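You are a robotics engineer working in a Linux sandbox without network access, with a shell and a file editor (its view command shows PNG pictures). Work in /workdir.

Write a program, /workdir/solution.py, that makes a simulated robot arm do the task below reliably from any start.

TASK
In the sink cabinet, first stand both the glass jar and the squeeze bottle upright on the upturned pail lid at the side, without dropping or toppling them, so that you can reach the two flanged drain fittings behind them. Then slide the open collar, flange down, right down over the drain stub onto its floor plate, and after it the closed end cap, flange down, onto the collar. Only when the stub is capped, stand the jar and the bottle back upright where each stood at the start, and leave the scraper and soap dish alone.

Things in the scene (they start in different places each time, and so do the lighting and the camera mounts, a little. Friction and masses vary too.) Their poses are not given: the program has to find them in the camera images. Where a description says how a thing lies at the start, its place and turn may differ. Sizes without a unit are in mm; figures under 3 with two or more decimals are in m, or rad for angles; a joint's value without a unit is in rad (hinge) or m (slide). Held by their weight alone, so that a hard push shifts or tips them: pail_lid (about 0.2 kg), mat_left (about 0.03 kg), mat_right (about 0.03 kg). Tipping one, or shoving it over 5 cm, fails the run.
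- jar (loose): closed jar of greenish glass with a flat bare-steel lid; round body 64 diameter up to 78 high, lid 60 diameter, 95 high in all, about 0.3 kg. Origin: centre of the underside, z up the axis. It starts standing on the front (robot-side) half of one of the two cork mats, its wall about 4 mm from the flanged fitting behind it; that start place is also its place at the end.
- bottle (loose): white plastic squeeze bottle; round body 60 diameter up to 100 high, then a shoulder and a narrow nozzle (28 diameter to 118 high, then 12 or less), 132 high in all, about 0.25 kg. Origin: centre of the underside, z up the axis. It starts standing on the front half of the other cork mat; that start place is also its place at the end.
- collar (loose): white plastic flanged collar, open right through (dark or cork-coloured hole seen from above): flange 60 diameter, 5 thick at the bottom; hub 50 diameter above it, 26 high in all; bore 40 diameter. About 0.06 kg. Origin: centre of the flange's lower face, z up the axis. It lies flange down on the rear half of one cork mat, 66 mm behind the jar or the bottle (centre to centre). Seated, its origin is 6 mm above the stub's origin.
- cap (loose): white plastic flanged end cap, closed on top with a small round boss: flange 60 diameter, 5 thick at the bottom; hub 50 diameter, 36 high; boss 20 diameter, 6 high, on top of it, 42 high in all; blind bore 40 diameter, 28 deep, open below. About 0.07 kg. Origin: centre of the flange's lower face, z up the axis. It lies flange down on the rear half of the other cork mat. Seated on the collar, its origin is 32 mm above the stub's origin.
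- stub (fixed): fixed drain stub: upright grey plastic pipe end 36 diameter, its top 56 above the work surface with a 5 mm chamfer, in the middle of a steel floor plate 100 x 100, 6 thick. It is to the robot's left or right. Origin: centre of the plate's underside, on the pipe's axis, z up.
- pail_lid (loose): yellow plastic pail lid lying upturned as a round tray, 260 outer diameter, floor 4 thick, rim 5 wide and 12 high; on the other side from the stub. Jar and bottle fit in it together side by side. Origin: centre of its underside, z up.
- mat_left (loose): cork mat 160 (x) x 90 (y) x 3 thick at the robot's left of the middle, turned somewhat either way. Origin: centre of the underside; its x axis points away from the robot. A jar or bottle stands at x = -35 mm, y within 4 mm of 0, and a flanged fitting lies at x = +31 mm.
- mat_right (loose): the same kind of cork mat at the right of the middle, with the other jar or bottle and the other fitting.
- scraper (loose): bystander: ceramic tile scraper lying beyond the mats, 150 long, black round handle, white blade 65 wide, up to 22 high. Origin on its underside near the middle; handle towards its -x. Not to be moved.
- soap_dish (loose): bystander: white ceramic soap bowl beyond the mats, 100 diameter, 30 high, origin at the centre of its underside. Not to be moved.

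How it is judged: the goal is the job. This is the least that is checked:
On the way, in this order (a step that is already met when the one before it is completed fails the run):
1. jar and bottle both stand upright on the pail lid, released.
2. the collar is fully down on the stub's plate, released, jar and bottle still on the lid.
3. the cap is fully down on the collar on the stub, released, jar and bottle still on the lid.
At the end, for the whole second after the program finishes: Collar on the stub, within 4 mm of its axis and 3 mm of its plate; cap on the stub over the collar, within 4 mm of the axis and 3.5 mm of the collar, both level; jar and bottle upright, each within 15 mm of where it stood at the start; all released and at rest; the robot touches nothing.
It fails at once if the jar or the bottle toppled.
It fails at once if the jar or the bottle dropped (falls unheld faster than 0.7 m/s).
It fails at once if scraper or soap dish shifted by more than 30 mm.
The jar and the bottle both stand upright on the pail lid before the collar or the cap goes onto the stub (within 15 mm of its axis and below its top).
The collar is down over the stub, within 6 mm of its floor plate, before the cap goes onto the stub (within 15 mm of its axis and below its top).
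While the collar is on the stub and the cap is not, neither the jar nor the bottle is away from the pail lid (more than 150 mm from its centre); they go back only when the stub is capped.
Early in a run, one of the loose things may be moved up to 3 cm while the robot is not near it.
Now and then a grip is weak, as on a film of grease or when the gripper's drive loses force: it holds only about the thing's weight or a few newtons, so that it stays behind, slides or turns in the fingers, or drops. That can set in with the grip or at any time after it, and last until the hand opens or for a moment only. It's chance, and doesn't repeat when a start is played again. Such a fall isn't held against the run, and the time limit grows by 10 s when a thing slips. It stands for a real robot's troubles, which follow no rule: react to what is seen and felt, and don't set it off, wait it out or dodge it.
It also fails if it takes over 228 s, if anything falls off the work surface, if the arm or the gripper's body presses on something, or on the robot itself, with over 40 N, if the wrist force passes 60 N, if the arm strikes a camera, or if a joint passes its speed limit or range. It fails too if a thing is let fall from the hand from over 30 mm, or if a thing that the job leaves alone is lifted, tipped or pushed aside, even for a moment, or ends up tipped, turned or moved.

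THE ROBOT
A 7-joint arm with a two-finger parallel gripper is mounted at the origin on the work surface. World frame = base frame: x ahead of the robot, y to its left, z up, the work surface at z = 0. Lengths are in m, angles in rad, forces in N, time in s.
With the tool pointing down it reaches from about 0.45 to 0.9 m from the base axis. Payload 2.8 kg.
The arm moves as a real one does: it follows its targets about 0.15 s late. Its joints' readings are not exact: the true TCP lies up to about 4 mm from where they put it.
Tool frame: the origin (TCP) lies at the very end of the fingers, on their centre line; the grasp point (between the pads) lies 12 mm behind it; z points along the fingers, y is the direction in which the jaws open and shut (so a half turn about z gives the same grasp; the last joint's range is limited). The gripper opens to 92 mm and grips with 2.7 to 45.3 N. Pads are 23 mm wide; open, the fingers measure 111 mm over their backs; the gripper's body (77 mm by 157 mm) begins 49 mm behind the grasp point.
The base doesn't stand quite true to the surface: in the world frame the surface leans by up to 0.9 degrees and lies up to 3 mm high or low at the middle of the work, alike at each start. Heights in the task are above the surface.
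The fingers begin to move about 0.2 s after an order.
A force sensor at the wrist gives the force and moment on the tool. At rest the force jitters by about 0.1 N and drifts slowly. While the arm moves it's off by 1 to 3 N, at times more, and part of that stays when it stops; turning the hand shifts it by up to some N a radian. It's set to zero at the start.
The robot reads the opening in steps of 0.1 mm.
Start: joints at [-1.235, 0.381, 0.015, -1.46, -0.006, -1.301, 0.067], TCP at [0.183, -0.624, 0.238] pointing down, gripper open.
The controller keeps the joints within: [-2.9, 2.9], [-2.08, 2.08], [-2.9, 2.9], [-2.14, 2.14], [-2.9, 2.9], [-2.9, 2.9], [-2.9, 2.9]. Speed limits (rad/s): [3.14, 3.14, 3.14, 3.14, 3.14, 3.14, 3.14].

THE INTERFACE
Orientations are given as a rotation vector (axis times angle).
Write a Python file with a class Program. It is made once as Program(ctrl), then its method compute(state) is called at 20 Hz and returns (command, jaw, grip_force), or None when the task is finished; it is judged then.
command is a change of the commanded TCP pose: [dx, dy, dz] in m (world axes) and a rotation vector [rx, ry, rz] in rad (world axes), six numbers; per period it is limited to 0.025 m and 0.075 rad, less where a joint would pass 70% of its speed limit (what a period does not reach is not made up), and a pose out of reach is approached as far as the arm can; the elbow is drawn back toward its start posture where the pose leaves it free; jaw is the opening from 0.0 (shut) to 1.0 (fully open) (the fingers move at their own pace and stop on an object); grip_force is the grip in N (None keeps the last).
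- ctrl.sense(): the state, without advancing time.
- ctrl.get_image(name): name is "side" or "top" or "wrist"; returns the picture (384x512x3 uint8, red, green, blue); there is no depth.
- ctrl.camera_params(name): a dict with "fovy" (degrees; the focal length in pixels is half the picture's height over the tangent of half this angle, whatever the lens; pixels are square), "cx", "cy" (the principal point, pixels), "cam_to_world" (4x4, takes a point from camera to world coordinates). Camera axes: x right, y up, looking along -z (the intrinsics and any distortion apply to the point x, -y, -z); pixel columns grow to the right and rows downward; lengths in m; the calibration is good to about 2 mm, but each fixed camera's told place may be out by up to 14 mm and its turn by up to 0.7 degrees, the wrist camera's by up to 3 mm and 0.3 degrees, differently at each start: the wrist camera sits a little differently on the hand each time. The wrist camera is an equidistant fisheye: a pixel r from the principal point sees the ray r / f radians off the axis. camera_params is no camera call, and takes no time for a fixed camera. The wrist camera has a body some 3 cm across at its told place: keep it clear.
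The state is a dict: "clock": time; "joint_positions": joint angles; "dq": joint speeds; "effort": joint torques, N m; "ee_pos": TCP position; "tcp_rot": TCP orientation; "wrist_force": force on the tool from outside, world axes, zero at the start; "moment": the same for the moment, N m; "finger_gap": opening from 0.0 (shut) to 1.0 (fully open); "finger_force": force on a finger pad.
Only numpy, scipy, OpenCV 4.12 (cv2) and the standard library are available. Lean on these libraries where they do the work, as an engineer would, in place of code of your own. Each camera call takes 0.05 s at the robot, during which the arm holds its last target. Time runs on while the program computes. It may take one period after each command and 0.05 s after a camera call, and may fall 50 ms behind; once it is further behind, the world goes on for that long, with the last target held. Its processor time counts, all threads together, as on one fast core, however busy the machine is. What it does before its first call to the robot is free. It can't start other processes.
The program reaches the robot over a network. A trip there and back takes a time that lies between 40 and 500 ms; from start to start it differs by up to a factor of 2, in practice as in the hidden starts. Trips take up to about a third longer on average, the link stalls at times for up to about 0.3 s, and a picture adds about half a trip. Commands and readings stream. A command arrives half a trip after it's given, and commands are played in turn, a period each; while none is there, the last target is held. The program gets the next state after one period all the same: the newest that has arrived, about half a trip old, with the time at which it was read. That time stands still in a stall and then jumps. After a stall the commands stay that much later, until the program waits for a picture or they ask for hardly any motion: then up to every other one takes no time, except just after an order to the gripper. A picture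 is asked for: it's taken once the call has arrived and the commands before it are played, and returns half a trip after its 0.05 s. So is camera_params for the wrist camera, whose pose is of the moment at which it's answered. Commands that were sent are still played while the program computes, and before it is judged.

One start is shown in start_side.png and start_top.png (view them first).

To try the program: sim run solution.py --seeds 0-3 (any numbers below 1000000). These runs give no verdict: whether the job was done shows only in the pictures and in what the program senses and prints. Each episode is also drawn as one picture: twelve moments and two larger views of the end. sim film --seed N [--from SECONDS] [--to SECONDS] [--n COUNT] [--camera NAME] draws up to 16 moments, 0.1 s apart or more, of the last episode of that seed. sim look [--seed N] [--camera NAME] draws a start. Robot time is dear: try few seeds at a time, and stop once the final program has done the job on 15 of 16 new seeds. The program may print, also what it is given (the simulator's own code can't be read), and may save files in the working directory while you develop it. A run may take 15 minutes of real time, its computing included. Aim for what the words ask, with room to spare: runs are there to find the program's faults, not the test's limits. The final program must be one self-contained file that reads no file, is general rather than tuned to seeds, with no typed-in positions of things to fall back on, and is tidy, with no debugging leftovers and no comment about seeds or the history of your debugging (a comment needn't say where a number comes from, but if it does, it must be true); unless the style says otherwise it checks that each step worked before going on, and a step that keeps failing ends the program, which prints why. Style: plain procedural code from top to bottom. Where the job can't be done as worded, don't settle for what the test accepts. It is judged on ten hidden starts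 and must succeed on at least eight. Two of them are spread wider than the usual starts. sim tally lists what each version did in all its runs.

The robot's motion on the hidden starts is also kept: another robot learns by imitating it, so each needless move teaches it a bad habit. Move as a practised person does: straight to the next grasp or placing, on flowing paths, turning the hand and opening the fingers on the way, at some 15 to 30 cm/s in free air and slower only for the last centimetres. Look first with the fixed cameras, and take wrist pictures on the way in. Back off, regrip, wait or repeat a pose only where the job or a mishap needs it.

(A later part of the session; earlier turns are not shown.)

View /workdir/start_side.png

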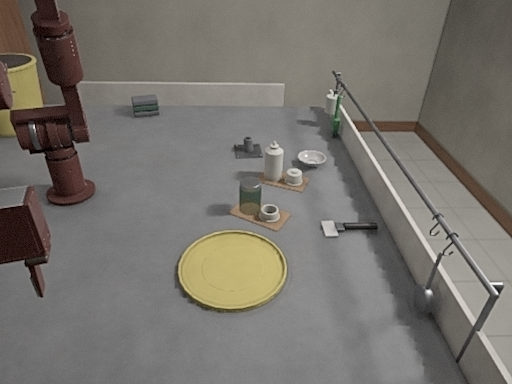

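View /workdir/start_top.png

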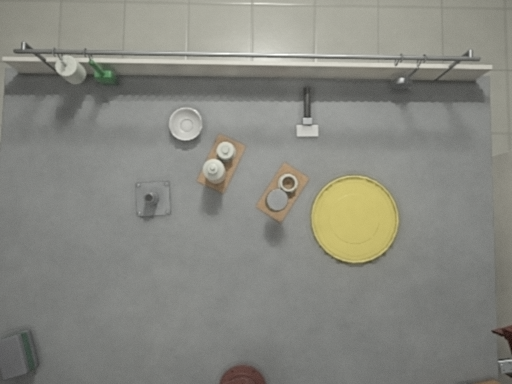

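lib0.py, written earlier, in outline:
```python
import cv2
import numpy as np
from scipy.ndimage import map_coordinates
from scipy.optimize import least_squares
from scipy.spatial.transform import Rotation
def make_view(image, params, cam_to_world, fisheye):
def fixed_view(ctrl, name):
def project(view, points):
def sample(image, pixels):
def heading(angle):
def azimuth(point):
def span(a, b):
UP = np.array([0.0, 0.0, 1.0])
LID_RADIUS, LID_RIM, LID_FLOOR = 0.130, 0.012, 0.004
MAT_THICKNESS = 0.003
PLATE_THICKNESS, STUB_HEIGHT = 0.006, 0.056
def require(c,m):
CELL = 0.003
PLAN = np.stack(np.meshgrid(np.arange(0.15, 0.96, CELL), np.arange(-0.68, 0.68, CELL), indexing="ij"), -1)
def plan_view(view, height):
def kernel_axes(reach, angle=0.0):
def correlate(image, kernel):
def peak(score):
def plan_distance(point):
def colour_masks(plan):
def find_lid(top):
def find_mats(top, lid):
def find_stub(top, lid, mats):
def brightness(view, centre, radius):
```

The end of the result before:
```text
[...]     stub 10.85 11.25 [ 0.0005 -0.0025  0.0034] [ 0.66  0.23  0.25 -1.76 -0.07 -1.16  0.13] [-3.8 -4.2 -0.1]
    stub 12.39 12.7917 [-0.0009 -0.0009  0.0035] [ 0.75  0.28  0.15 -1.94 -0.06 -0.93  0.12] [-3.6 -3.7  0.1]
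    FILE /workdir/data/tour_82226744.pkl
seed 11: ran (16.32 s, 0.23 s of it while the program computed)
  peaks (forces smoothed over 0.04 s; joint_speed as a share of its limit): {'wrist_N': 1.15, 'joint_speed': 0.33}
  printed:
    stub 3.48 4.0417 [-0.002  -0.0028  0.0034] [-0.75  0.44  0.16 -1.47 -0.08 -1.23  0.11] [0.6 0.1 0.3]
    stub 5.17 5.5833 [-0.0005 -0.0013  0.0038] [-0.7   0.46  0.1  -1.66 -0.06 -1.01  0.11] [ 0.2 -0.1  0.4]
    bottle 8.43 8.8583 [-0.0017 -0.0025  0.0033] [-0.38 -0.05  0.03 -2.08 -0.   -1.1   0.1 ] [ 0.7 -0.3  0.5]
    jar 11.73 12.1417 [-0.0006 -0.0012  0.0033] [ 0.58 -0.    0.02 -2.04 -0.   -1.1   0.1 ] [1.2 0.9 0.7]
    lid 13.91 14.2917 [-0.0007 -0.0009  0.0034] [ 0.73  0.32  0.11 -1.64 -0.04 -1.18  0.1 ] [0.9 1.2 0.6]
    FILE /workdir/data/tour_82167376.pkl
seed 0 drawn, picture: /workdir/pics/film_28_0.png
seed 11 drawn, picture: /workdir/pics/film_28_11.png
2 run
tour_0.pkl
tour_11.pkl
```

```bash
cd /workdir; cat > t1.py <<'E'
import pickle,cv2,numpy as np
from scipy.spatial.transform import Rotation as R
from scipy.optimize import least_squares
np.set_printoptions(suppress=True,precision=4,linewidth=150)
D=[pickle.load(open(f'data/tour_{i}.pkl','rb')) for i in (0,11)]
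im=[p[1][...,::-1] for d in D for p in d['pics']]
im+=[D[0]['top'][...,::-1],D[1]['top'][...,::-1]]
cv2.imwrite('m.png',np.vstack([np.hstack(im[3*i:3*i+3]) for i in range(4)]))
L=[l for d in D for l in d['log']]
q=np.array([l[0]['joint_positions'] for l in L]);p=np.array([l[0]['ee_pos'] for l in L])
def fk(q,x,sg):
    out=[]
    Rm=R.identity(len(q));pos=np.zeros((len(q),3))
    for i,ax in enumerate('zyzyzyz'):
        Rm=Rm*R.from_euler(ax,sg[i]*q[:,i])
        if i%2==0: pos=pos+Rm.apply([0,0,x[i//2]])
    return pos
r=least_squares(lambda x:(fk(q,x,[1,1,1,-1,1,-1,1])-p).ravel(),[.3,.4,.4,.2]);print(r.x,np.abs(r.fun).max())
for l in D[0]['log'][45:135]:
    print(round(l[0]['clock'],3),l[0]['ee_pos'],l[1],l[0]['wrist_force'].round(1))
E
python3 t1.py
```

View /workdir/m.png

```text
[5.6177 0.5498 0.4542 5.7762] 0.05524756105106543
3.108 [ 0.3998 -0.3564  0.1986] [ 0.4257 -0.3234  0.1901] [-0.2  1.9 -0.1]
3.133 [ 0.4023 -0.3533  0.1981] [ 0.426 -0.323  0.19 ] [-1.9  0.2 -0.1]
3.183 [ 0.4066 -0.3479  0.1972] [ 0.426 -0.323  0.19 ] [-2.1 -0.6 -0.5]
3.283 [ 0.4141 -0.3384  0.1958] [ 0.426 -0.323  0.19 ] [-1.5 -0.4 -0.1]
3.333 [ 0.4172 -0.3345  0.1954] [ 0.426 -0.323  0.19 ] [-1.6 -0.6 -0.6]
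3.35 [ 0.4181 -0.3333  0.1954] [ 0.426 -0.323  0.19 ] [-2.3 -1.2  0.3]
3.4 [ 0.4208 -0.3301  0.1951] [ 0.426 -0.323  0.19 ] [-2.5 -0.6  0.5]
3.483 [ 0.4243 -0.326   0.195 ] [ 0.426 -0.323  0.19 ] [-1.9  0.7  0.1]
4.158 [ 0.4246 -0.3247  0.193 ] [ 0.4261 -0.3224  0.19  ] [-2.  -1.2 -0.1]
4.175 [ 0.4249 -0.3244  0.1931] [ 0.4265 -0.3205  0.1899] [-2.2 -0.5  0.2]
4.225 [ 0.4256 -0.3238  0.1931] [ 0.4272 -0.3174  0.1899] [-1.5 -0.5  0.1]
4.317 [ 0.4261 -0.3232  0.1932] [ 0.4281 -0.3132  0.1898] [-1.9  0.  -0.1]
4.367 [ 0.426  -0.3233  0.1932] [ 0.4292 -0.308   0.1897] [-2.1 -0.1 -0.3]
4.4 [ 0.426  -0.3235  0.1932] [ 0.4306 -0.3018  0.1895] [-2.3 -0.1  0.1]
4.45 [ 0.4257 -0.3236  0.1932] [ 0.4321 -0.2947  0.1894] [-2.   0.  -0.3]
4.517 [ 0.4256 -0.3234  0.1932] [ 0.4338 -0.2868  0.1892] [-2.1 -0.3 -0.4]
4.567 [ 0.4262 -0.3222  0.1933] [ 0.4357 -0.2781  0.189 ] [-1.9 -0.6 -0.3]
4.617 [ 0.4276 -0.3195  0.1932] [ 0.4377 -0.2688  0.1888] [-2.1 -1.  -0. ]
4.658 [ 0.4282 -0.3164  0.193 ] [ 0.4398 -0.2588  0.1886] [-1.8 -1.3 -0.1]
4.708 [ 0.4291 -0.3119  0.1929] [ 0.4421 -0.2482  0.1883] [-2.6 -1.1  0.5]
4.758 [ 0.4298 -0.3071  0.1927] [ 0.4445 -0.2372  0.1881] [-2.5 -1.2  0.2]
4.817 [ 0.4306 -0.3007  0.1926] [ 0.4469 -0.2258  0.1878] [-2.4 -1.1 -0.5]
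4.85 [ 0.4314 -0.2962  0.1925] [ 0.4495 -0.214   0.1876] [-2.2 -1.7 -0.5]
4.883 [ 0.4325 -0.2912  0.1925] [ 0.4521 -0.2019  0.1873] [-1.8 -1.3  0.8]
4.967 [ 0.4354 -0.2784  0.1923] [ 0.4547 -0.1896  0.1871] [-1.9 -0.9  0.7]
5.017 [ 0.4373 -0.2695  0.1921] [ 0.4574 -0.1772  0.1868] [-1.6 -1.7 -0.2]
5.067 [ 0.4395 -0.2597  0.192 ] [ 0.46   -0.1647  0.1865] [-2.1 -1.8 -1.8]
5.108 [ 0.4415 -0.251   0.1918] [ 0.4627 -0.1522  0.1862] [-4.  -1.  -1.2]
5.167 [ 0.4443 -0.2383  0.1916] [ 0.4654 -0.1398  0.1859] [-3.6 -3.1 -1.8]
5.217 [ 0.4467 -0.227   0.1914] [ 0.468  -0.1275  0.1857] [-1.2 -2.2  0.2]
5.267 [ 0.4493 -0.2153  0.1911] [ 0.4706 -0.1155  0.1854] [-1.6 -2.7 -0. ]
5.317 [ 0.4519 -0.2033  0.1909] [ 0.4732 -0.1037  0.1852] [-2.2 -1.1 -1.7]
5.367 [ 0.4546 -0.1912  0.1907] [ 0.4756 -0.0922  0.1849] [-3.2 -0.9  0.3]
5.383 [ 0.4554 -0.1871  0.1906] [ 0.478  -0.0812  0.1847] [-3.2 -0.3 -0.2]
5.425 [ 0.4577 -0.1768  0.1904] [ 0.4803 -0.0707  0.1844] [-3.5 -0.4 -0.7]
5.508 [ 0.4621 -0.1561  0.1899] [ 0.4824 -0.0607  0.1842] [-3.8 -2.3  1. ]
5.567 [ 0.4652 -0.1417  0.1896] [ 0.4844 -0.0513  0.184 ] [-3.9 -2.1  1.2]
5.617 [ 0.4678 -0.1295  0.1893] [ 0.4863 -0.0426  0.1838] [-3.8 -0.2  0.5]
5.667 [ 0.4704 -0.1175  0.1891] [ 0.488  -0.0347  0.1836] [-1.9 -0.8  1.3]
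5.708 [ 0.4725 -0.1076  0.1889] [ 0.4895 -0.0276  0.1835] [-2.5 -2.8  1.3]
5.758 [ 0.4749 -0.096   0.1886] [ 0.4909 -0.0214  0.1833] [-2.9 -2.6  0.6]
5.8 [ 0.4769 -0.0864  0.1884] [ 0.492  -0.0162  0.1832] [-2.3 -1.6  0.6]
5.85 [ 0.4792 -0.0753  0.1883] [ 0.4929 -0.012   0.1831] [-2.9 -1.9 -0.3]
5.9 [ 0.4812 -0.0644  0.1883] [ 0.4936 -0.009   0.1831] [-3.2 -3.3  1.4]
5.925 [ 0.4821 -0.0591  0.1883] [ 0.494  -0.0071  0.183 ] [-2.3 -1.3  2.2]
5.975 [ 0.4836 -0.0488  0.1881] [ 0.4941 -0.0064  0.183 ] [-2.7 -2.1  1.1]
6.058 [ 0.4856 -0.034   0.1871] [ 0.4941 -0.0064  0.183 ] [-2.9 -1.  -0. ]
6.117 [ 0.4869 -0.0266  0.1868] [ 0.4941 -0.0064  0.183 ] [-3.9 -1.   0.1]
6.158 [ 0.4881 -0.0219  0.1867] [ 0.4941 -0.0064  0.183 ] [-4.2 -1.5  0.6]
6.208 [ 0.4896 -0.0166  0.1866] [ 0.4941 -0.0064  0.183 ] [-4.3 -2.   0.5]
6.267 [ 0.4915 -0.0118  0.1865] [ 0.4941 -0.0064  0.183 ] [-4.5 -1.9  0. ]
6.317 [ 0.4924 -0.0093  0.1864] [ 0.4941 -0.0064  0.183 ] [-4.  -1.8  0.5]
7.042 [ 0.493  -0.0102  0.1863] [ 0.4936 -0.0054  0.183 ] [-3.6 -1.5  0.2]
7.067 [ 0.493  -0.01    0.1863] [ 0.4921 -0.0026  0.183 ] [-3.7 -1.5  0.2]
7.117 [ 0.493  -0.0098  0.1863] [0.4896 0.0019 0.183 ] [-3.7 -1.4  0.1]
7.2 [ 0.493  -0.0096  0.1863] [0.4864 0.0079 0.183 ] [-3.7 -1.5 -0. ]
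7.233 [ 0.493  -0.0093  0.1863] [0.4826 0.0152 0.183 ] [-3.5 -1.2  0. ]
7.283 [ 0.493  -0.0089  0.1863] [0.4781 0.0236 0.183 ] [-3.3 -1.7 -0. ]
7.333 [ 0.493  -0.0078  0.1862] [0.4731 0.0329 0.183 ] [-3.3 -2.2 -0.2]
7.4 [ 0.4929 -0.0047  0.1863] [0.4677 0.043  0.183 ] [-3.6 -1.7  0.7]
7.442 [ 0.4925 -0.0022  0.1865] [0.4621 0.0537 0.183 ] [-3.5 -1.1 -0.2]
7.492 [0.4903 0.0021 0.1865] [0.4562 0.0647 0.183 ] [-3.4 -1.6  1.1]
7.55 [0.4865 0.0088 0.1863] [0.4502 0.0758 0.183 ] [-2.4 -1.7 -0.2]
7.6 [0.4824 0.0155 0.1863] [0.4443 0.087  0.183 ] [-3.4 -1.7 -0.7]
7.65 [0.4778 0.023  0.1863] [0.4384 0.098  0.183 ] [-4.7 -3.  -0.3]
7.683 [0.4746 0.0289 0.1864] [0.4327 0.1087 0.183 ] [-5.2 -2.3  0.4]
7.733 [0.4695 0.0383 0.1865] [0.4273 0.1188 0.183 ] [-4.3 -0.7  0.5]
7.792 [0.4636 0.0491 0.1866] [0.4224 0.1281 0.183 ] [-3.6 -1.2  0.5]
7.842 [0.459  0.0583 0.1866] [0.4179 0.1365 0.183 ] [-3.  -1.7  0.4]
7.9 [0.4536 0.0689 0.1866] [0.414  0.1438 0.183 ] [-3.7 -0.8  1.1]
7.95 [0.4486 0.0781 0.1867] [0.4108 0.1498 0.183 ] [-4.  -3.1  0.9]
8.0 [0.4428 0.0888 0.1867] [0.4084 0.1543 0.183 ] [-5.1 -2.8  0. ]
8.05 [0.437  0.0997 0.1867] [0.4069 0.1571 0.183 ] [-4.3 -1.6 -1.2]
8.1 [0.4313 0.1106 0.1867] [0.4063 0.1581 0.183 ] [-3.7 -2.4  0.9]
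8.142 [0.4267 0.1195 0.1868] [0.4063 0.1581 0.183 ] [-5.3 -3.2  0. ]
8.192 [0.4211 0.1299 0.1868] [0.4063 0.1581 0.183 ] [-4.5 -0.6  0.7]
8.242 [0.4168 0.138  0.1868] [0.4063 0.1581 0.183 ] [-3.7 -2.4  0.7]
8.3 [0.4123 0.1458 0.1868] [0.4063 0.1581 0.183 ] [-3.3 -2.9  0.1]
8.35 [0.4092 0.1512 0.1868] [0.4063 0.1581 0.183 ] [-5.  -3.7  0.9]
8.4 [0.4069 0.1552 0.1867] [0.4063 0.1581 0.183 ] [-4.3 -2.5  0.8]
9.1 [0.4059 0.1549 0.1861] [0.4063 0.159  0.183 ] [-4.2 -2.7  0.1]
9.15 [0.4059 0.1552 0.1861] [0.4063 0.1614 0.1831] [-3.9 -3.   0.1]
9.2 [0.4059 0.1554 0.1862] [0.4062 0.1652 0.1832] [-3.9 -3.1 -0.1]
9.25 [0.4059 0.1556 0.1862] [0.4061 0.1705 0.1833] [-4.  -2.8  0.3]
9.283 [0.4059 0.1557 0.1862] [0.406  0.1769 0.1835] [-3.9 -2.9  0.2]
9.35 [0.4059 0.156  0.1862] [0.4059 0.1845 0.1837] [-3.5 -3.5  0.1]
9.4 [0.4057 0.1573 0.1862] [0.4057 0.1931 0.184 ] [-4.4 -3.   0.5]
9.45 [0.4057 0.159  0.1863] [0.4056 0.2027 0.1842] [-3.9 -3.1  0.4]
9.45 [0.4057 0.159  0.1863] [0.4054 0.213  0.1845] [-3.9 -3.1  0.4]
9.55 [0.4057 0.1652 0.1865] [0.4052 0.2239 0.1848] [-3.5 -3.3 -0.4]
```

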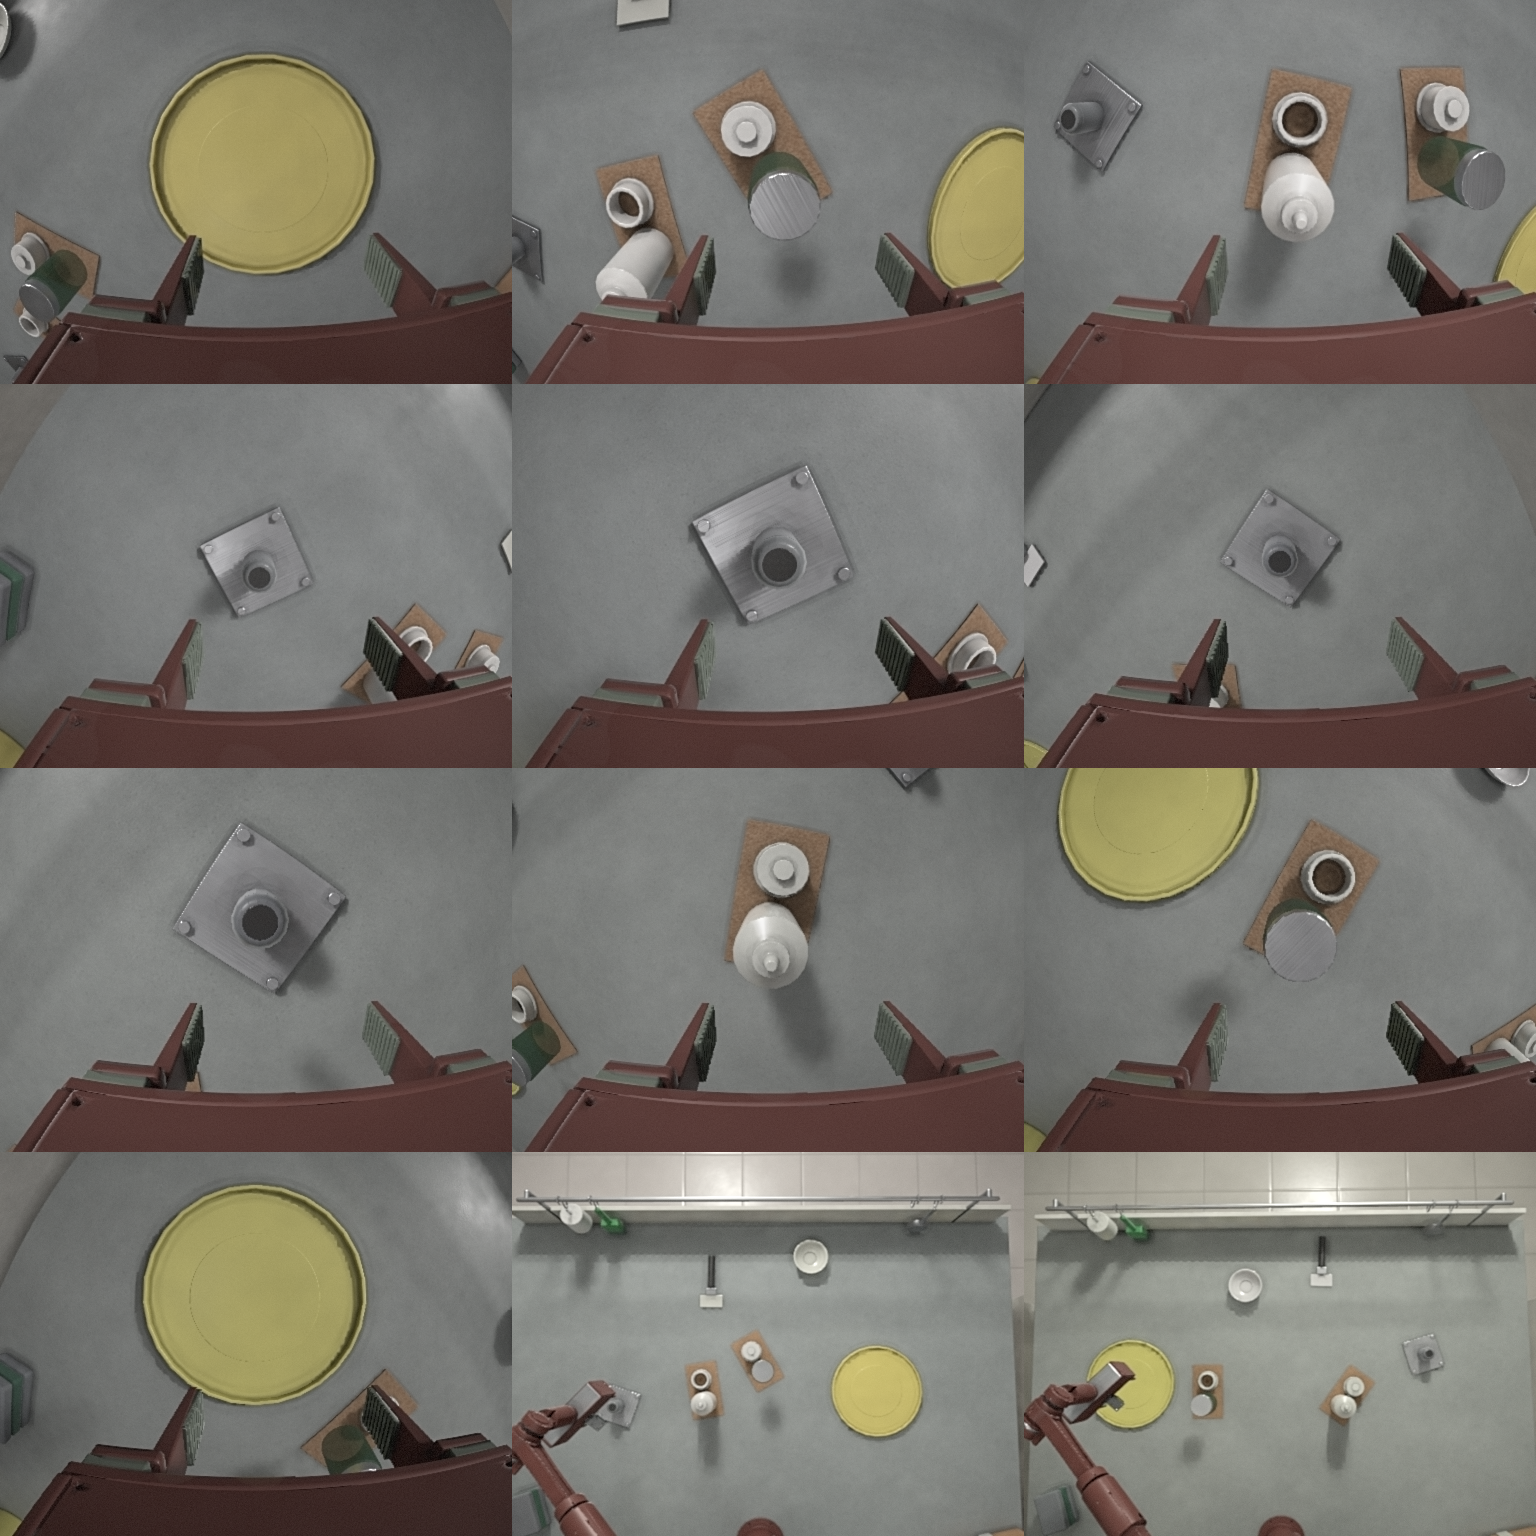

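```bash
cd /workdir; cat > t2.py <<'E'
import pickle,cv2,numpy as np,itertools
from scipy.spatial.transform import Rotation as R
from scipy.optimize import least_squares
np.set_printoptions(suppress=True,precision=4,linewidth=150)
D=[pickle.load(open(f'data/tour_{i}.pkl','rb')) for i in (0,11)]
L=[l for d in D for l in d['log']]
q=np.array([l[0]['joint_positions'] for l in L]);p=np.array([l[0]['ee_pos'] for l in L]);rr=R.from_rotvec([l[0]['tcp_rot'] for l in L])
def chain(q,sg):
    Rm=R.identity(len(q));o=[]
    for i,ax in enumerate('zyzyzyz'):
        Rm=Rm*R.from_euler(ax,sg[i]*q[:,i]);o.append(Rm)
    return o
res=[]
for s3,s5,s7 in itertools.product([1,-1],repeat=3):
    sg=[1,1,s3,-1,s5,-1,s7];e=chain(q,sg)[-1].inv()*rr;res.append(((e*e.mean().inv()).magnitude().max(),sg,e.mean().as_rotvec()))
res.sort(key=lambda r:r[0]);print(res[:2]);sg=res[0][1]
C=chain(q,sg);A=np.concatenate([c.as_matrix() for c in C],axis=2).reshape(-1,21)
x=np.linalg.lstsq(A,p.ravel(),rcond=1e-7)[0];print(x.reshape(7,3),np.abs(A@x-p.ravel()).max())
for d in D:
  for t in d['pics']: print(t[0],t[3]['ee_pos'],np.hypot(*t[3]['ee_pos'][:2]),t[3]['joint_positions'],R.from_rotvec(t[3]['tcp_rot']).as_matrix()[:,2])
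E
python3 t2.py
```

```text
[(np.float64(1.2739785435649168e-15), [1, 1, 1, -1, 1, -1, 1], array([ 0.    , -0.    ,  3.1416])), (np.float64(0.09473434795683291), [1, 1, 1, -1, 1, -1, -1], array([-0.   , -0.   , -2.944]))]
[[ 0.      0.0335  0.2105]
 [-0.      0.0335  0.2438]
 [ 0.     -0.0339  0.2438]
 [ 0.     -0.0339  0.2419]
 [-0.     -0.02    0.2419]
 [ 0.     -0.02    0.1477]
 [-0.      0.      0.1477]] 9.159339953157541e-16
lid [ 0.4226 -0.3256  0.1923] 0.533502541474045 [-0.7001  0.1689  0.1379 -1.8348 -0.0305 -1.1367  0.1012] [ 0.0001 -0.0055 -1.    ]
jar [ 0.4936 -0.0087  0.1863] 0.49364816500453995 [-0.1324  0.0858  0.2143 -1.9446 -0.0259 -1.1076  0.106 ] [ 0.006  -0.0045 -1.    ]
bottle [0.4042 0.156  0.1857] 0.4332276645694132 [ 0.2551 -0.033   0.2091 -2.0693  0.0039 -1.1014  0.0911] [ 0.0044 -0.0016 -1.    ]
stub [0.4025 0.4095 0.1934] 0.5742060909744657 [ 0.6577  0.2318  0.2473 -1.7565 -0.067  -1.1556  0.1292] [ 0.0073  0.0011 -1.    ]
stub [0.3731 0.3824 0.0935] 0.5343188426026606 [ 0.7469  0.2754  0.1497 -1.9375 -0.0553 -0.9274  0.1249] [ 0.006   0.0016 -1.    ]
stub [ 0.523  -0.4338  0.1934] 0.6794882474981976 [-0.7488  0.4432  0.164  -1.4658 -0.079  -1.2334  0.115 ] [ 0.0018 -0.0067 -1.    ]
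stub [ 0.4936 -0.4069  0.0938] 0.6397357820559751 [-0.7015  0.4644  0.1014 -1.663  -0.0579 -1.0116  0.1063] [ 0.0023 -0.0062 -1.    ]
bottle [ 0.372  -0.182   0.1863] 0.4141373462665362 [-0.3846 -0.0502  0.0295 -2.084  -0.0016 -1.1023  0.0975] [ 0.0041 -0.0046 -1.    ]
jar [0.3814 0.2128 0.1863] 0.4367577136251526 [ 0.5845 -0.0019  0.0201 -2.0371 -0.0035 -1.1007  0.0952] [ 0.0065  0.0006 -1.    ]
lid [0.4463 0.4171 0.1934] 0.6109050011393533 [ 0.734   0.3177  0.1078 -1.6428 -0.0411 -1.177   0.0981] [ 0.0073  0.0016 -1.    ]
```

```bash
cd /workdir; cat > t3.py <<'E'
import pickle,cv2,numpy as np
D=[pickle.load(open(f'data/tour_{i}.pkl','rb')) for i in (0,11)]
def cr(d,i,x,y): return cv2.resize(D[d]['pics'][i][1][y:y+180,x:x+130,::-1],None,fx=4,fy=4,interpolation=cv2.INTER_CUBIC)
cv2.imwrite('m.png',np.vstack([np.hstack([cr(0,1,195,75),cr(0,2,210,75),cr(0,4,200,80)]),np.hstack([cr(1,1,190,60),cr(1,2,200,60),cr(1,3,225,60)])]))
E
python3 t3.py
```

View /workdir/m.png

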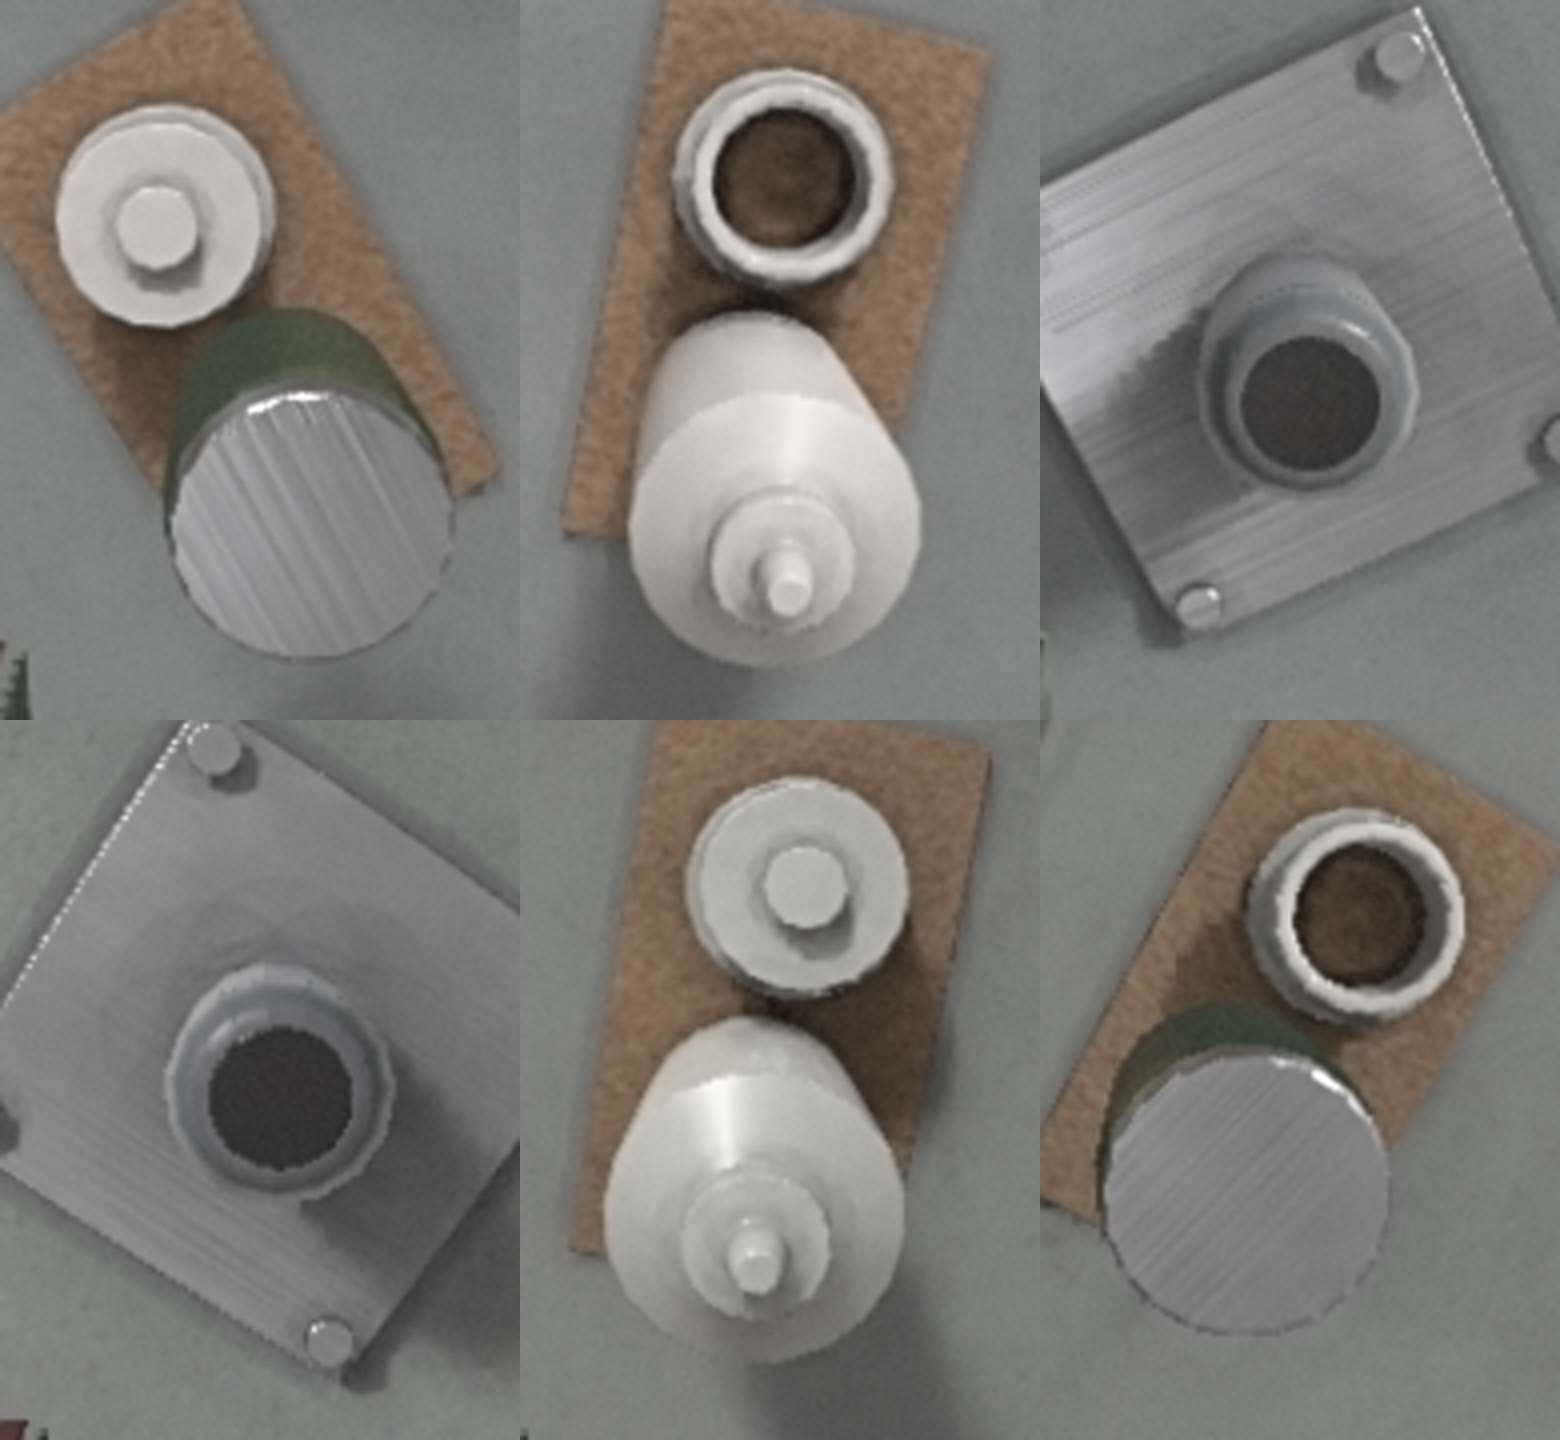

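```bash
cd /workdir; cat > p_fit.py <<'E'

# ---------------------------------------------------------------- poses from wrist pictures

def inside_solid(points, name, origin, axis):
    heights, radii = np.array(SHAPES[name]["profile"]).T * MM
    along = (points - origin) @ axis
    across = np.sqrt(np.maximum(((points - origin) ** 2).sum(-1) - along ** 2, 0))
    return across < np.interp(along, heights, radii, left=0, right=0) - 0.0005


def inside_hand(points, view):
    x, y, z = np.moveaxis((points - view["tcp"]) @ view["tool"], -1, 0)
    fingers = (np.abs(x) < 0.016) & (z < 0.004) & (np.abs(np.abs(y) - view["gap"] / 2 - 0.005) < 0.009)
    return fingers | ((np.abs(x) < 0.042) & (np.abs(y) < 0.085) & (z < -0.056))


def outline(view, name, origin, axis, in_front=()):
    """Visible edge points of a round thing, relative to its origin, and their normals in the picture."""
    eye = view["pose"][:3, 3]
    to_eye = eye - origin - ((eye - origin) @ axis) * axis
    eye_offset = max(np.linalg.norm(to_eye), 1e-6)
    ahead = to_eye / eye_offset
    aside = np.cross(axis, ahead)
    points, tangents = [], []
    for height, radius, part in SHAPES[name]["rings"]:
        angles = np.linspace(0, 2 * np.pi, int(np.clip(2 * radius, 32, 120)), endpoint=False)
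        near = eye_offset * np.cos(angles) > radius * MM
        angles = angles[{"all": near | ~near, "near": near, "far": ~near}[part]]
        points.append(MM * (height * axis + radius * (np.outer(np.cos(angles), ahead) + np.outer(np.sin(angles), aside))))
        tangents.append(np.outer(np.cos(angles), aside) - np.outer(np.sin(angles), ahead))
    for low, high, radius in SHAPES[name]["walls"]:
        if eye_offset > 1.2 * radius * MM:
            cosine = radius * MM / eye_offset
            heights = np.arange(low, high, 6)
            for sine in np.sqrt(1 - cosine ** 2) * np.array([-1, 1]):
                points.append(MM * (np.outer(heights, axis) + radius * (cosine * ahead + sine * aside)))
                tangents.append(np.tile(axis, (len(heights), 1)))
    points, tangents = np.vstack(points), np.vstack(tangents)

    sight = origin + points + np.linspace(0.01, 0.85, 50)[:, None, None] * (eye - origin - points)
    blocked = inside_hand(sight, view)
    for solid in [(name, origin, axis), *in_front]:
        blocked |= inside_solid(sight, *solid)
    pixels = project(view, origin + points)
    visible = ~blocked.any(axis=0) & (pixels > 5).all(axis=1) & (pixels < np.array(view["image"].shape[1::-1]) - 6).all(axis=1)
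    along = project(view, origin + points + MM * tangents) - pixels
    normals = along[:, ::-1] * [1, -1] / np.maximum(np.linalg.norm(along, axis=1, keepdims=True), 1e-9)
    return points[visible], normals[visible]


def edge_tensor(view):
    """Per pixel, the products of the colour slopes: xx, xy, yy."""
    if "tensor" not in view:
        smooth = cv2.GaussianBlur(view["image"], (0, 0), 1.0)
        dx, dy = (cv2.Sobel(smooth, -1, *order, scale=1 / 8) for order in ((1, 0), (0, 1)))
        mean = np.full((1, 3), 1 / 3)
        products = [cv2.transform(product, mean) for product in (dx * dx, dx * dy, dy * dy)]
        strength = products[0] + products[2] + 9.0
        view["tensor"] = cv2.GaussianBlur(cv2.merge([product / strength for product in products]), (0, 0), 1.0)
    return view["tensor"]


def search(view, name, origin, axis, shifts, in_front=()):
    """The origin, among the shifted ones, at which the outline lies best on the picture's edges."""
    points, normals = outline(view, name, origin, axis, in_front)
    if len(points) < 12:
        return origin
    thin = slice(None, None, 1 + len(points) // 90)
    points, (nx, ny) = points[thin], normals[thin].T
    tensor = sample(edge_tensor(view), project(view, (origin + shifts)[:, None] + points))
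    weights = np.stack([nx * nx - 0.5 * ny * ny, 3 * nx * ny, ny * ny - 0.5 * nx * nx], -1)
    return origin + shifts[np.argmax(np.einsum("spc,pc->s", tensor, weights))]


def level_shifts(reach, step):
    x, y = np.meshgrid(*[np.arange(-reach, reach + step / 2, step)] * 2)
    return np.column_stack([x.ravel(), y.ravel(), 0 * x.ravel()])[np.hypot(x, y).ravel() <= reach]


def nearest_edges(view, pixels, normals, window):
    """Offsets along the normals to the nearest clear edges, and how clear these are (0 to 1)."""
    offsets = np.arange(-window - 1.5, window + 1.75, 0.5)
    along = normals[:, None, ::-1] * [1, -1]
    line = pixels[:, None] + offsets[:, None] * normals[:, None]
    colours = sum(sample(view["image"], line + shift * along) for shift in (-1, 0, 1)) / 3
    slope = np.sqrt(((colours[:, 2:] - colours[:, :-2]) ** 2).mean(axis=2))
    left, middle, right, offsets = slope[:, :-2], slope[:, 1:-1], slope[:, 2:], offsets[2:-2]
    merit = np.sqrt(middle) * (middle >= left) * (middle > right) * np.exp(-(offsets / window) ** 2)
    best = np.arange(len(pixels)), np.argmax(merit, axis=1)
    fraction = (right[best] - left[best]) / np.maximum(2 * (2 * middle[best] - left[best] - right[best]), 1e-6)
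    return offsets[best[1]] + 0.5 * np.clip(fraction, -1, 1), np.clip(middle[best] / 12, 0, 1) * (merit[best] > 0)


def refine(view, name, origin, axis, freedom, in_front=()):
    """Fit the outline to the edges nearby.

    freedom holds, as rows, the expected errors of the pose (shift, turn about the origin).
    Returns origin, axis and the share of the outline that lies on an edge.
    """
    def moved(x):
        return origin + (x @ freedom)[:3], Rotation.from_rotvec((x @ freedom)[3:])

    def residuals(x):
        centre, turn = moved(x)
        misses = ((project(view, centre + turn.apply(points)) - edges) * normals).sum(axis=1)
        return np.concatenate([clarity * misses, 0.8 * x])

    x = np.zeros(len(freedom))
    for window in (4.0, 2.5, 2.0):
        centre, turn = moved(x)
        points, normals = outline(view, name, centre, turn.apply(axis), in_front)
        if len(points) < 12:
            return centre, axis, 0.0
        pixels = project(view, centre + points)
        offsets, clarity = nearest_edges(view, pixels, normals, window)
        edges, points = pixels + offsets[:, None] * normals, turn.inv().apply(points)
        x = least_squares(residuals, x, loss="soft_l1", f_scale=0.4, ftol=1e-3, xtol=1e-3).x
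    centre, turn = moved(x)
    on_edge = (np.abs(residuals(x)[:len(points)]) < 0.9 * clarity) & (clarity > 0.35)
    return centre, turn.apply(axis), on_edge.mean()


def locate(view, name, guess, reach, in_front=()):
    """An upright thing within reach of the guess: its origin and how well it fits."""
    origin = search(view, name, guess, UP, level_shifts(reach, 0.0025), in_front)
    origin = search(view, name, origin, UP, level_shifts(0.006, 0.001), in_front)
    origin, _, match = refine(view, name, origin, UP, np.diag([0.01, 0.01, 0.004, 0, 0, 0])[:3], in_front)
    return origin, match
E
cat > p_const.py <<'E'
MM = 0.001
UP = np.array([0.0, 0.0, 1.0])
LID_RADIUS, LID_RIM, LID_FLOOR = 0.130, 0.012, 0.004
MAT_THICKNESS = 0.003
PLATE_THICKNESS, STUB_HEIGHT = 0.006, 0.056
SHAPES = dict(
    jar=dict(profile=[(0, 32), (78, 32), (79, 30), (95, 30)],
             rings=[(95, 30, "all"), (0, 32, "near")], walls=[(4, 76, 32)]),
    bottle=dict(profile=[(0, 30), (100, 30), (110, 14), (118, 14), (119, 6), (132, 4)],
                rings=[(100, 30, "all"), (0, 30, "near"), (118, 14, "all")], walls=[(4, 98, 30)]),
    collar=dict(profile=[(0, 30), (5, 30), (5.1, 25), (26, 25)],
                rings=[(26, 25, "all"), (26, 20, "all"), (0, 30, "near"), (5, 30, "far")], walls=[]),
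    cap=dict(profile=[(0, 30), (5, 30), (5.1, 25), (36, 25), (36.1, 10), (42, 10)],
             rings=[(36, 25, "all"), (42, 10, "all"), (0, 30, "near"), (5, 30, "far")], walls=[]),
    stub=dict(profile=[(0, 18), (51, 18), (56, 13)], rings=[(56, 11, "all"), (51, 18, "far")], walls=[]),
    lid=dict(profile=[(0, 125), (4, 125)], rings=[(12, 130, "all")], walls=[]),
)
def require(c,m):
    if not c: raise RuntimeError(m)
E
cat p_cam.py p_const.py p_survey.py p_fit.py > lib0.py
cat > t4.py <<'E'
from lib0 import *
import pickle,time
np.set_printoptions(suppress=True,precision=1,linewidth=150)
cv2.setNumThreads(1)
out=[]
for sd in (0,11):
    d=pickle.load(open(f'data/tour_{sd}.pkl','rb'))
    for tag,im,pr,st in d['pics']:
        v=make_view(im,pr,pr['cam_to_world'],True); v.update(tcp=st['ee_pos'],tool=Rotation.from_rotvec(st['tcp_rot']).as_matrix(),gap=0.092)
        big=cv2.resize(im[...,::-1],None,fx=2,fy=2,interpolation=cv2.INTER_CUBIC)
        for k,g in d['P'].items():
            px=project(v,g)
            if not(60<px[0]<450 and 30<px[1]<260): continue
            t=time.process_time();o,m=locate(v,k,g,0.045);t=time.process_time()-t
            print(sd,tag,k,o*1000,(o-g)*1000,round(m,2),round(t,3))
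            for p in project(v,o+outline(v,k,o,UP)[0]): cv2.circle(big,tuple((p*2+.5).round().astype(int)),1,(0,0,255),-1)
        out.append(big[40:560,200:850])
cv2.imwrite('m.png',np.vstack([np.hstack([out[j] for j in r]) for r in ([0,1,2],[4,7,8])]))
E
python3 t4.py
```

View /workdir/m.png

```text
0 lid lid [ 423.1 -323.1   -2.6] [-2.9 -0.1 -2.6] 0.8 0.064
0 jar jar [484.4 -11.1   0.3] [-9.7 -4.7 -2.7] 0.76 0.078
0 jar bottle [406.3 158.1   3. ] [0. 0. 0.] 0.0 0.007
0 jar collar [460.3 172.1  -2.2] [-11.4   4.8  -5.2] 0.92 0.041
0 jar cap [543.4  22.7   1. ] [-9.  -1.9 -2. ] 0.95 0.046
0 bottle stub [388.  410.6  -4.7] [-14.   -1.4  -4.7] 0.9 0.053
0 bottle jar [487.5 -13.7   1. ] [-6.6 -7.2 -2. ] 0.9 0.029
0 bottle bottle [398.9 151.4  -0.3] [-7.4 -6.8 -3.3] 0.96 0.038
0 bottle collar [464.5 167.4  -0.7] [-7.2  0.1 -3.7] 0.91 0.046
0 bottle cap [546.8  18.2  -1.8] [-5.5 -6.4 -4.8] 0.93 0.036
0 stub stub [385.7 406.1 -11.5] [-16.3  -5.9 -11.5] 0.81 0.058
0 stub collar [471.7 167.3   3. ] [0. 0. 0.] 0.0 0.006
0 stub stub [387.1 408.   -2.2] [-14.9  -4.   -2.2] 0.93 0.067
11 stub stub [ 537.7 -423.1   -4. ] [12.7  7.9 -4. ] 0.83 0.045
11 stub stub [ 537.1 -425.7    0.6] [12.1  5.3  0.6] 0.95 0.049
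11 bottle bottle [ 389.6 -175.5    2.6] [15.9  3.9 -0.4] 0.73 0.049
11 bottle cap [ 443.  -216.1    1.7] [15.9  2.1 -1.3] 0.96 0.03
11 jar lid [456.8 445.8  -6.8] [ 9.8 27.8 -6.8] 0.97 0.051
11 jar jar [396.2 216.   -1.9] [14.2  2.  -4.9] 0.79 0.026
11 jar collar [464.2 211.6  -2.2] [16.2 -2.4 -5.2] 0.95 0.043
11 lid lid [456.7 444.7  -5.2] [ 9.7 26.7 -5.2] 1.0 0.071
```

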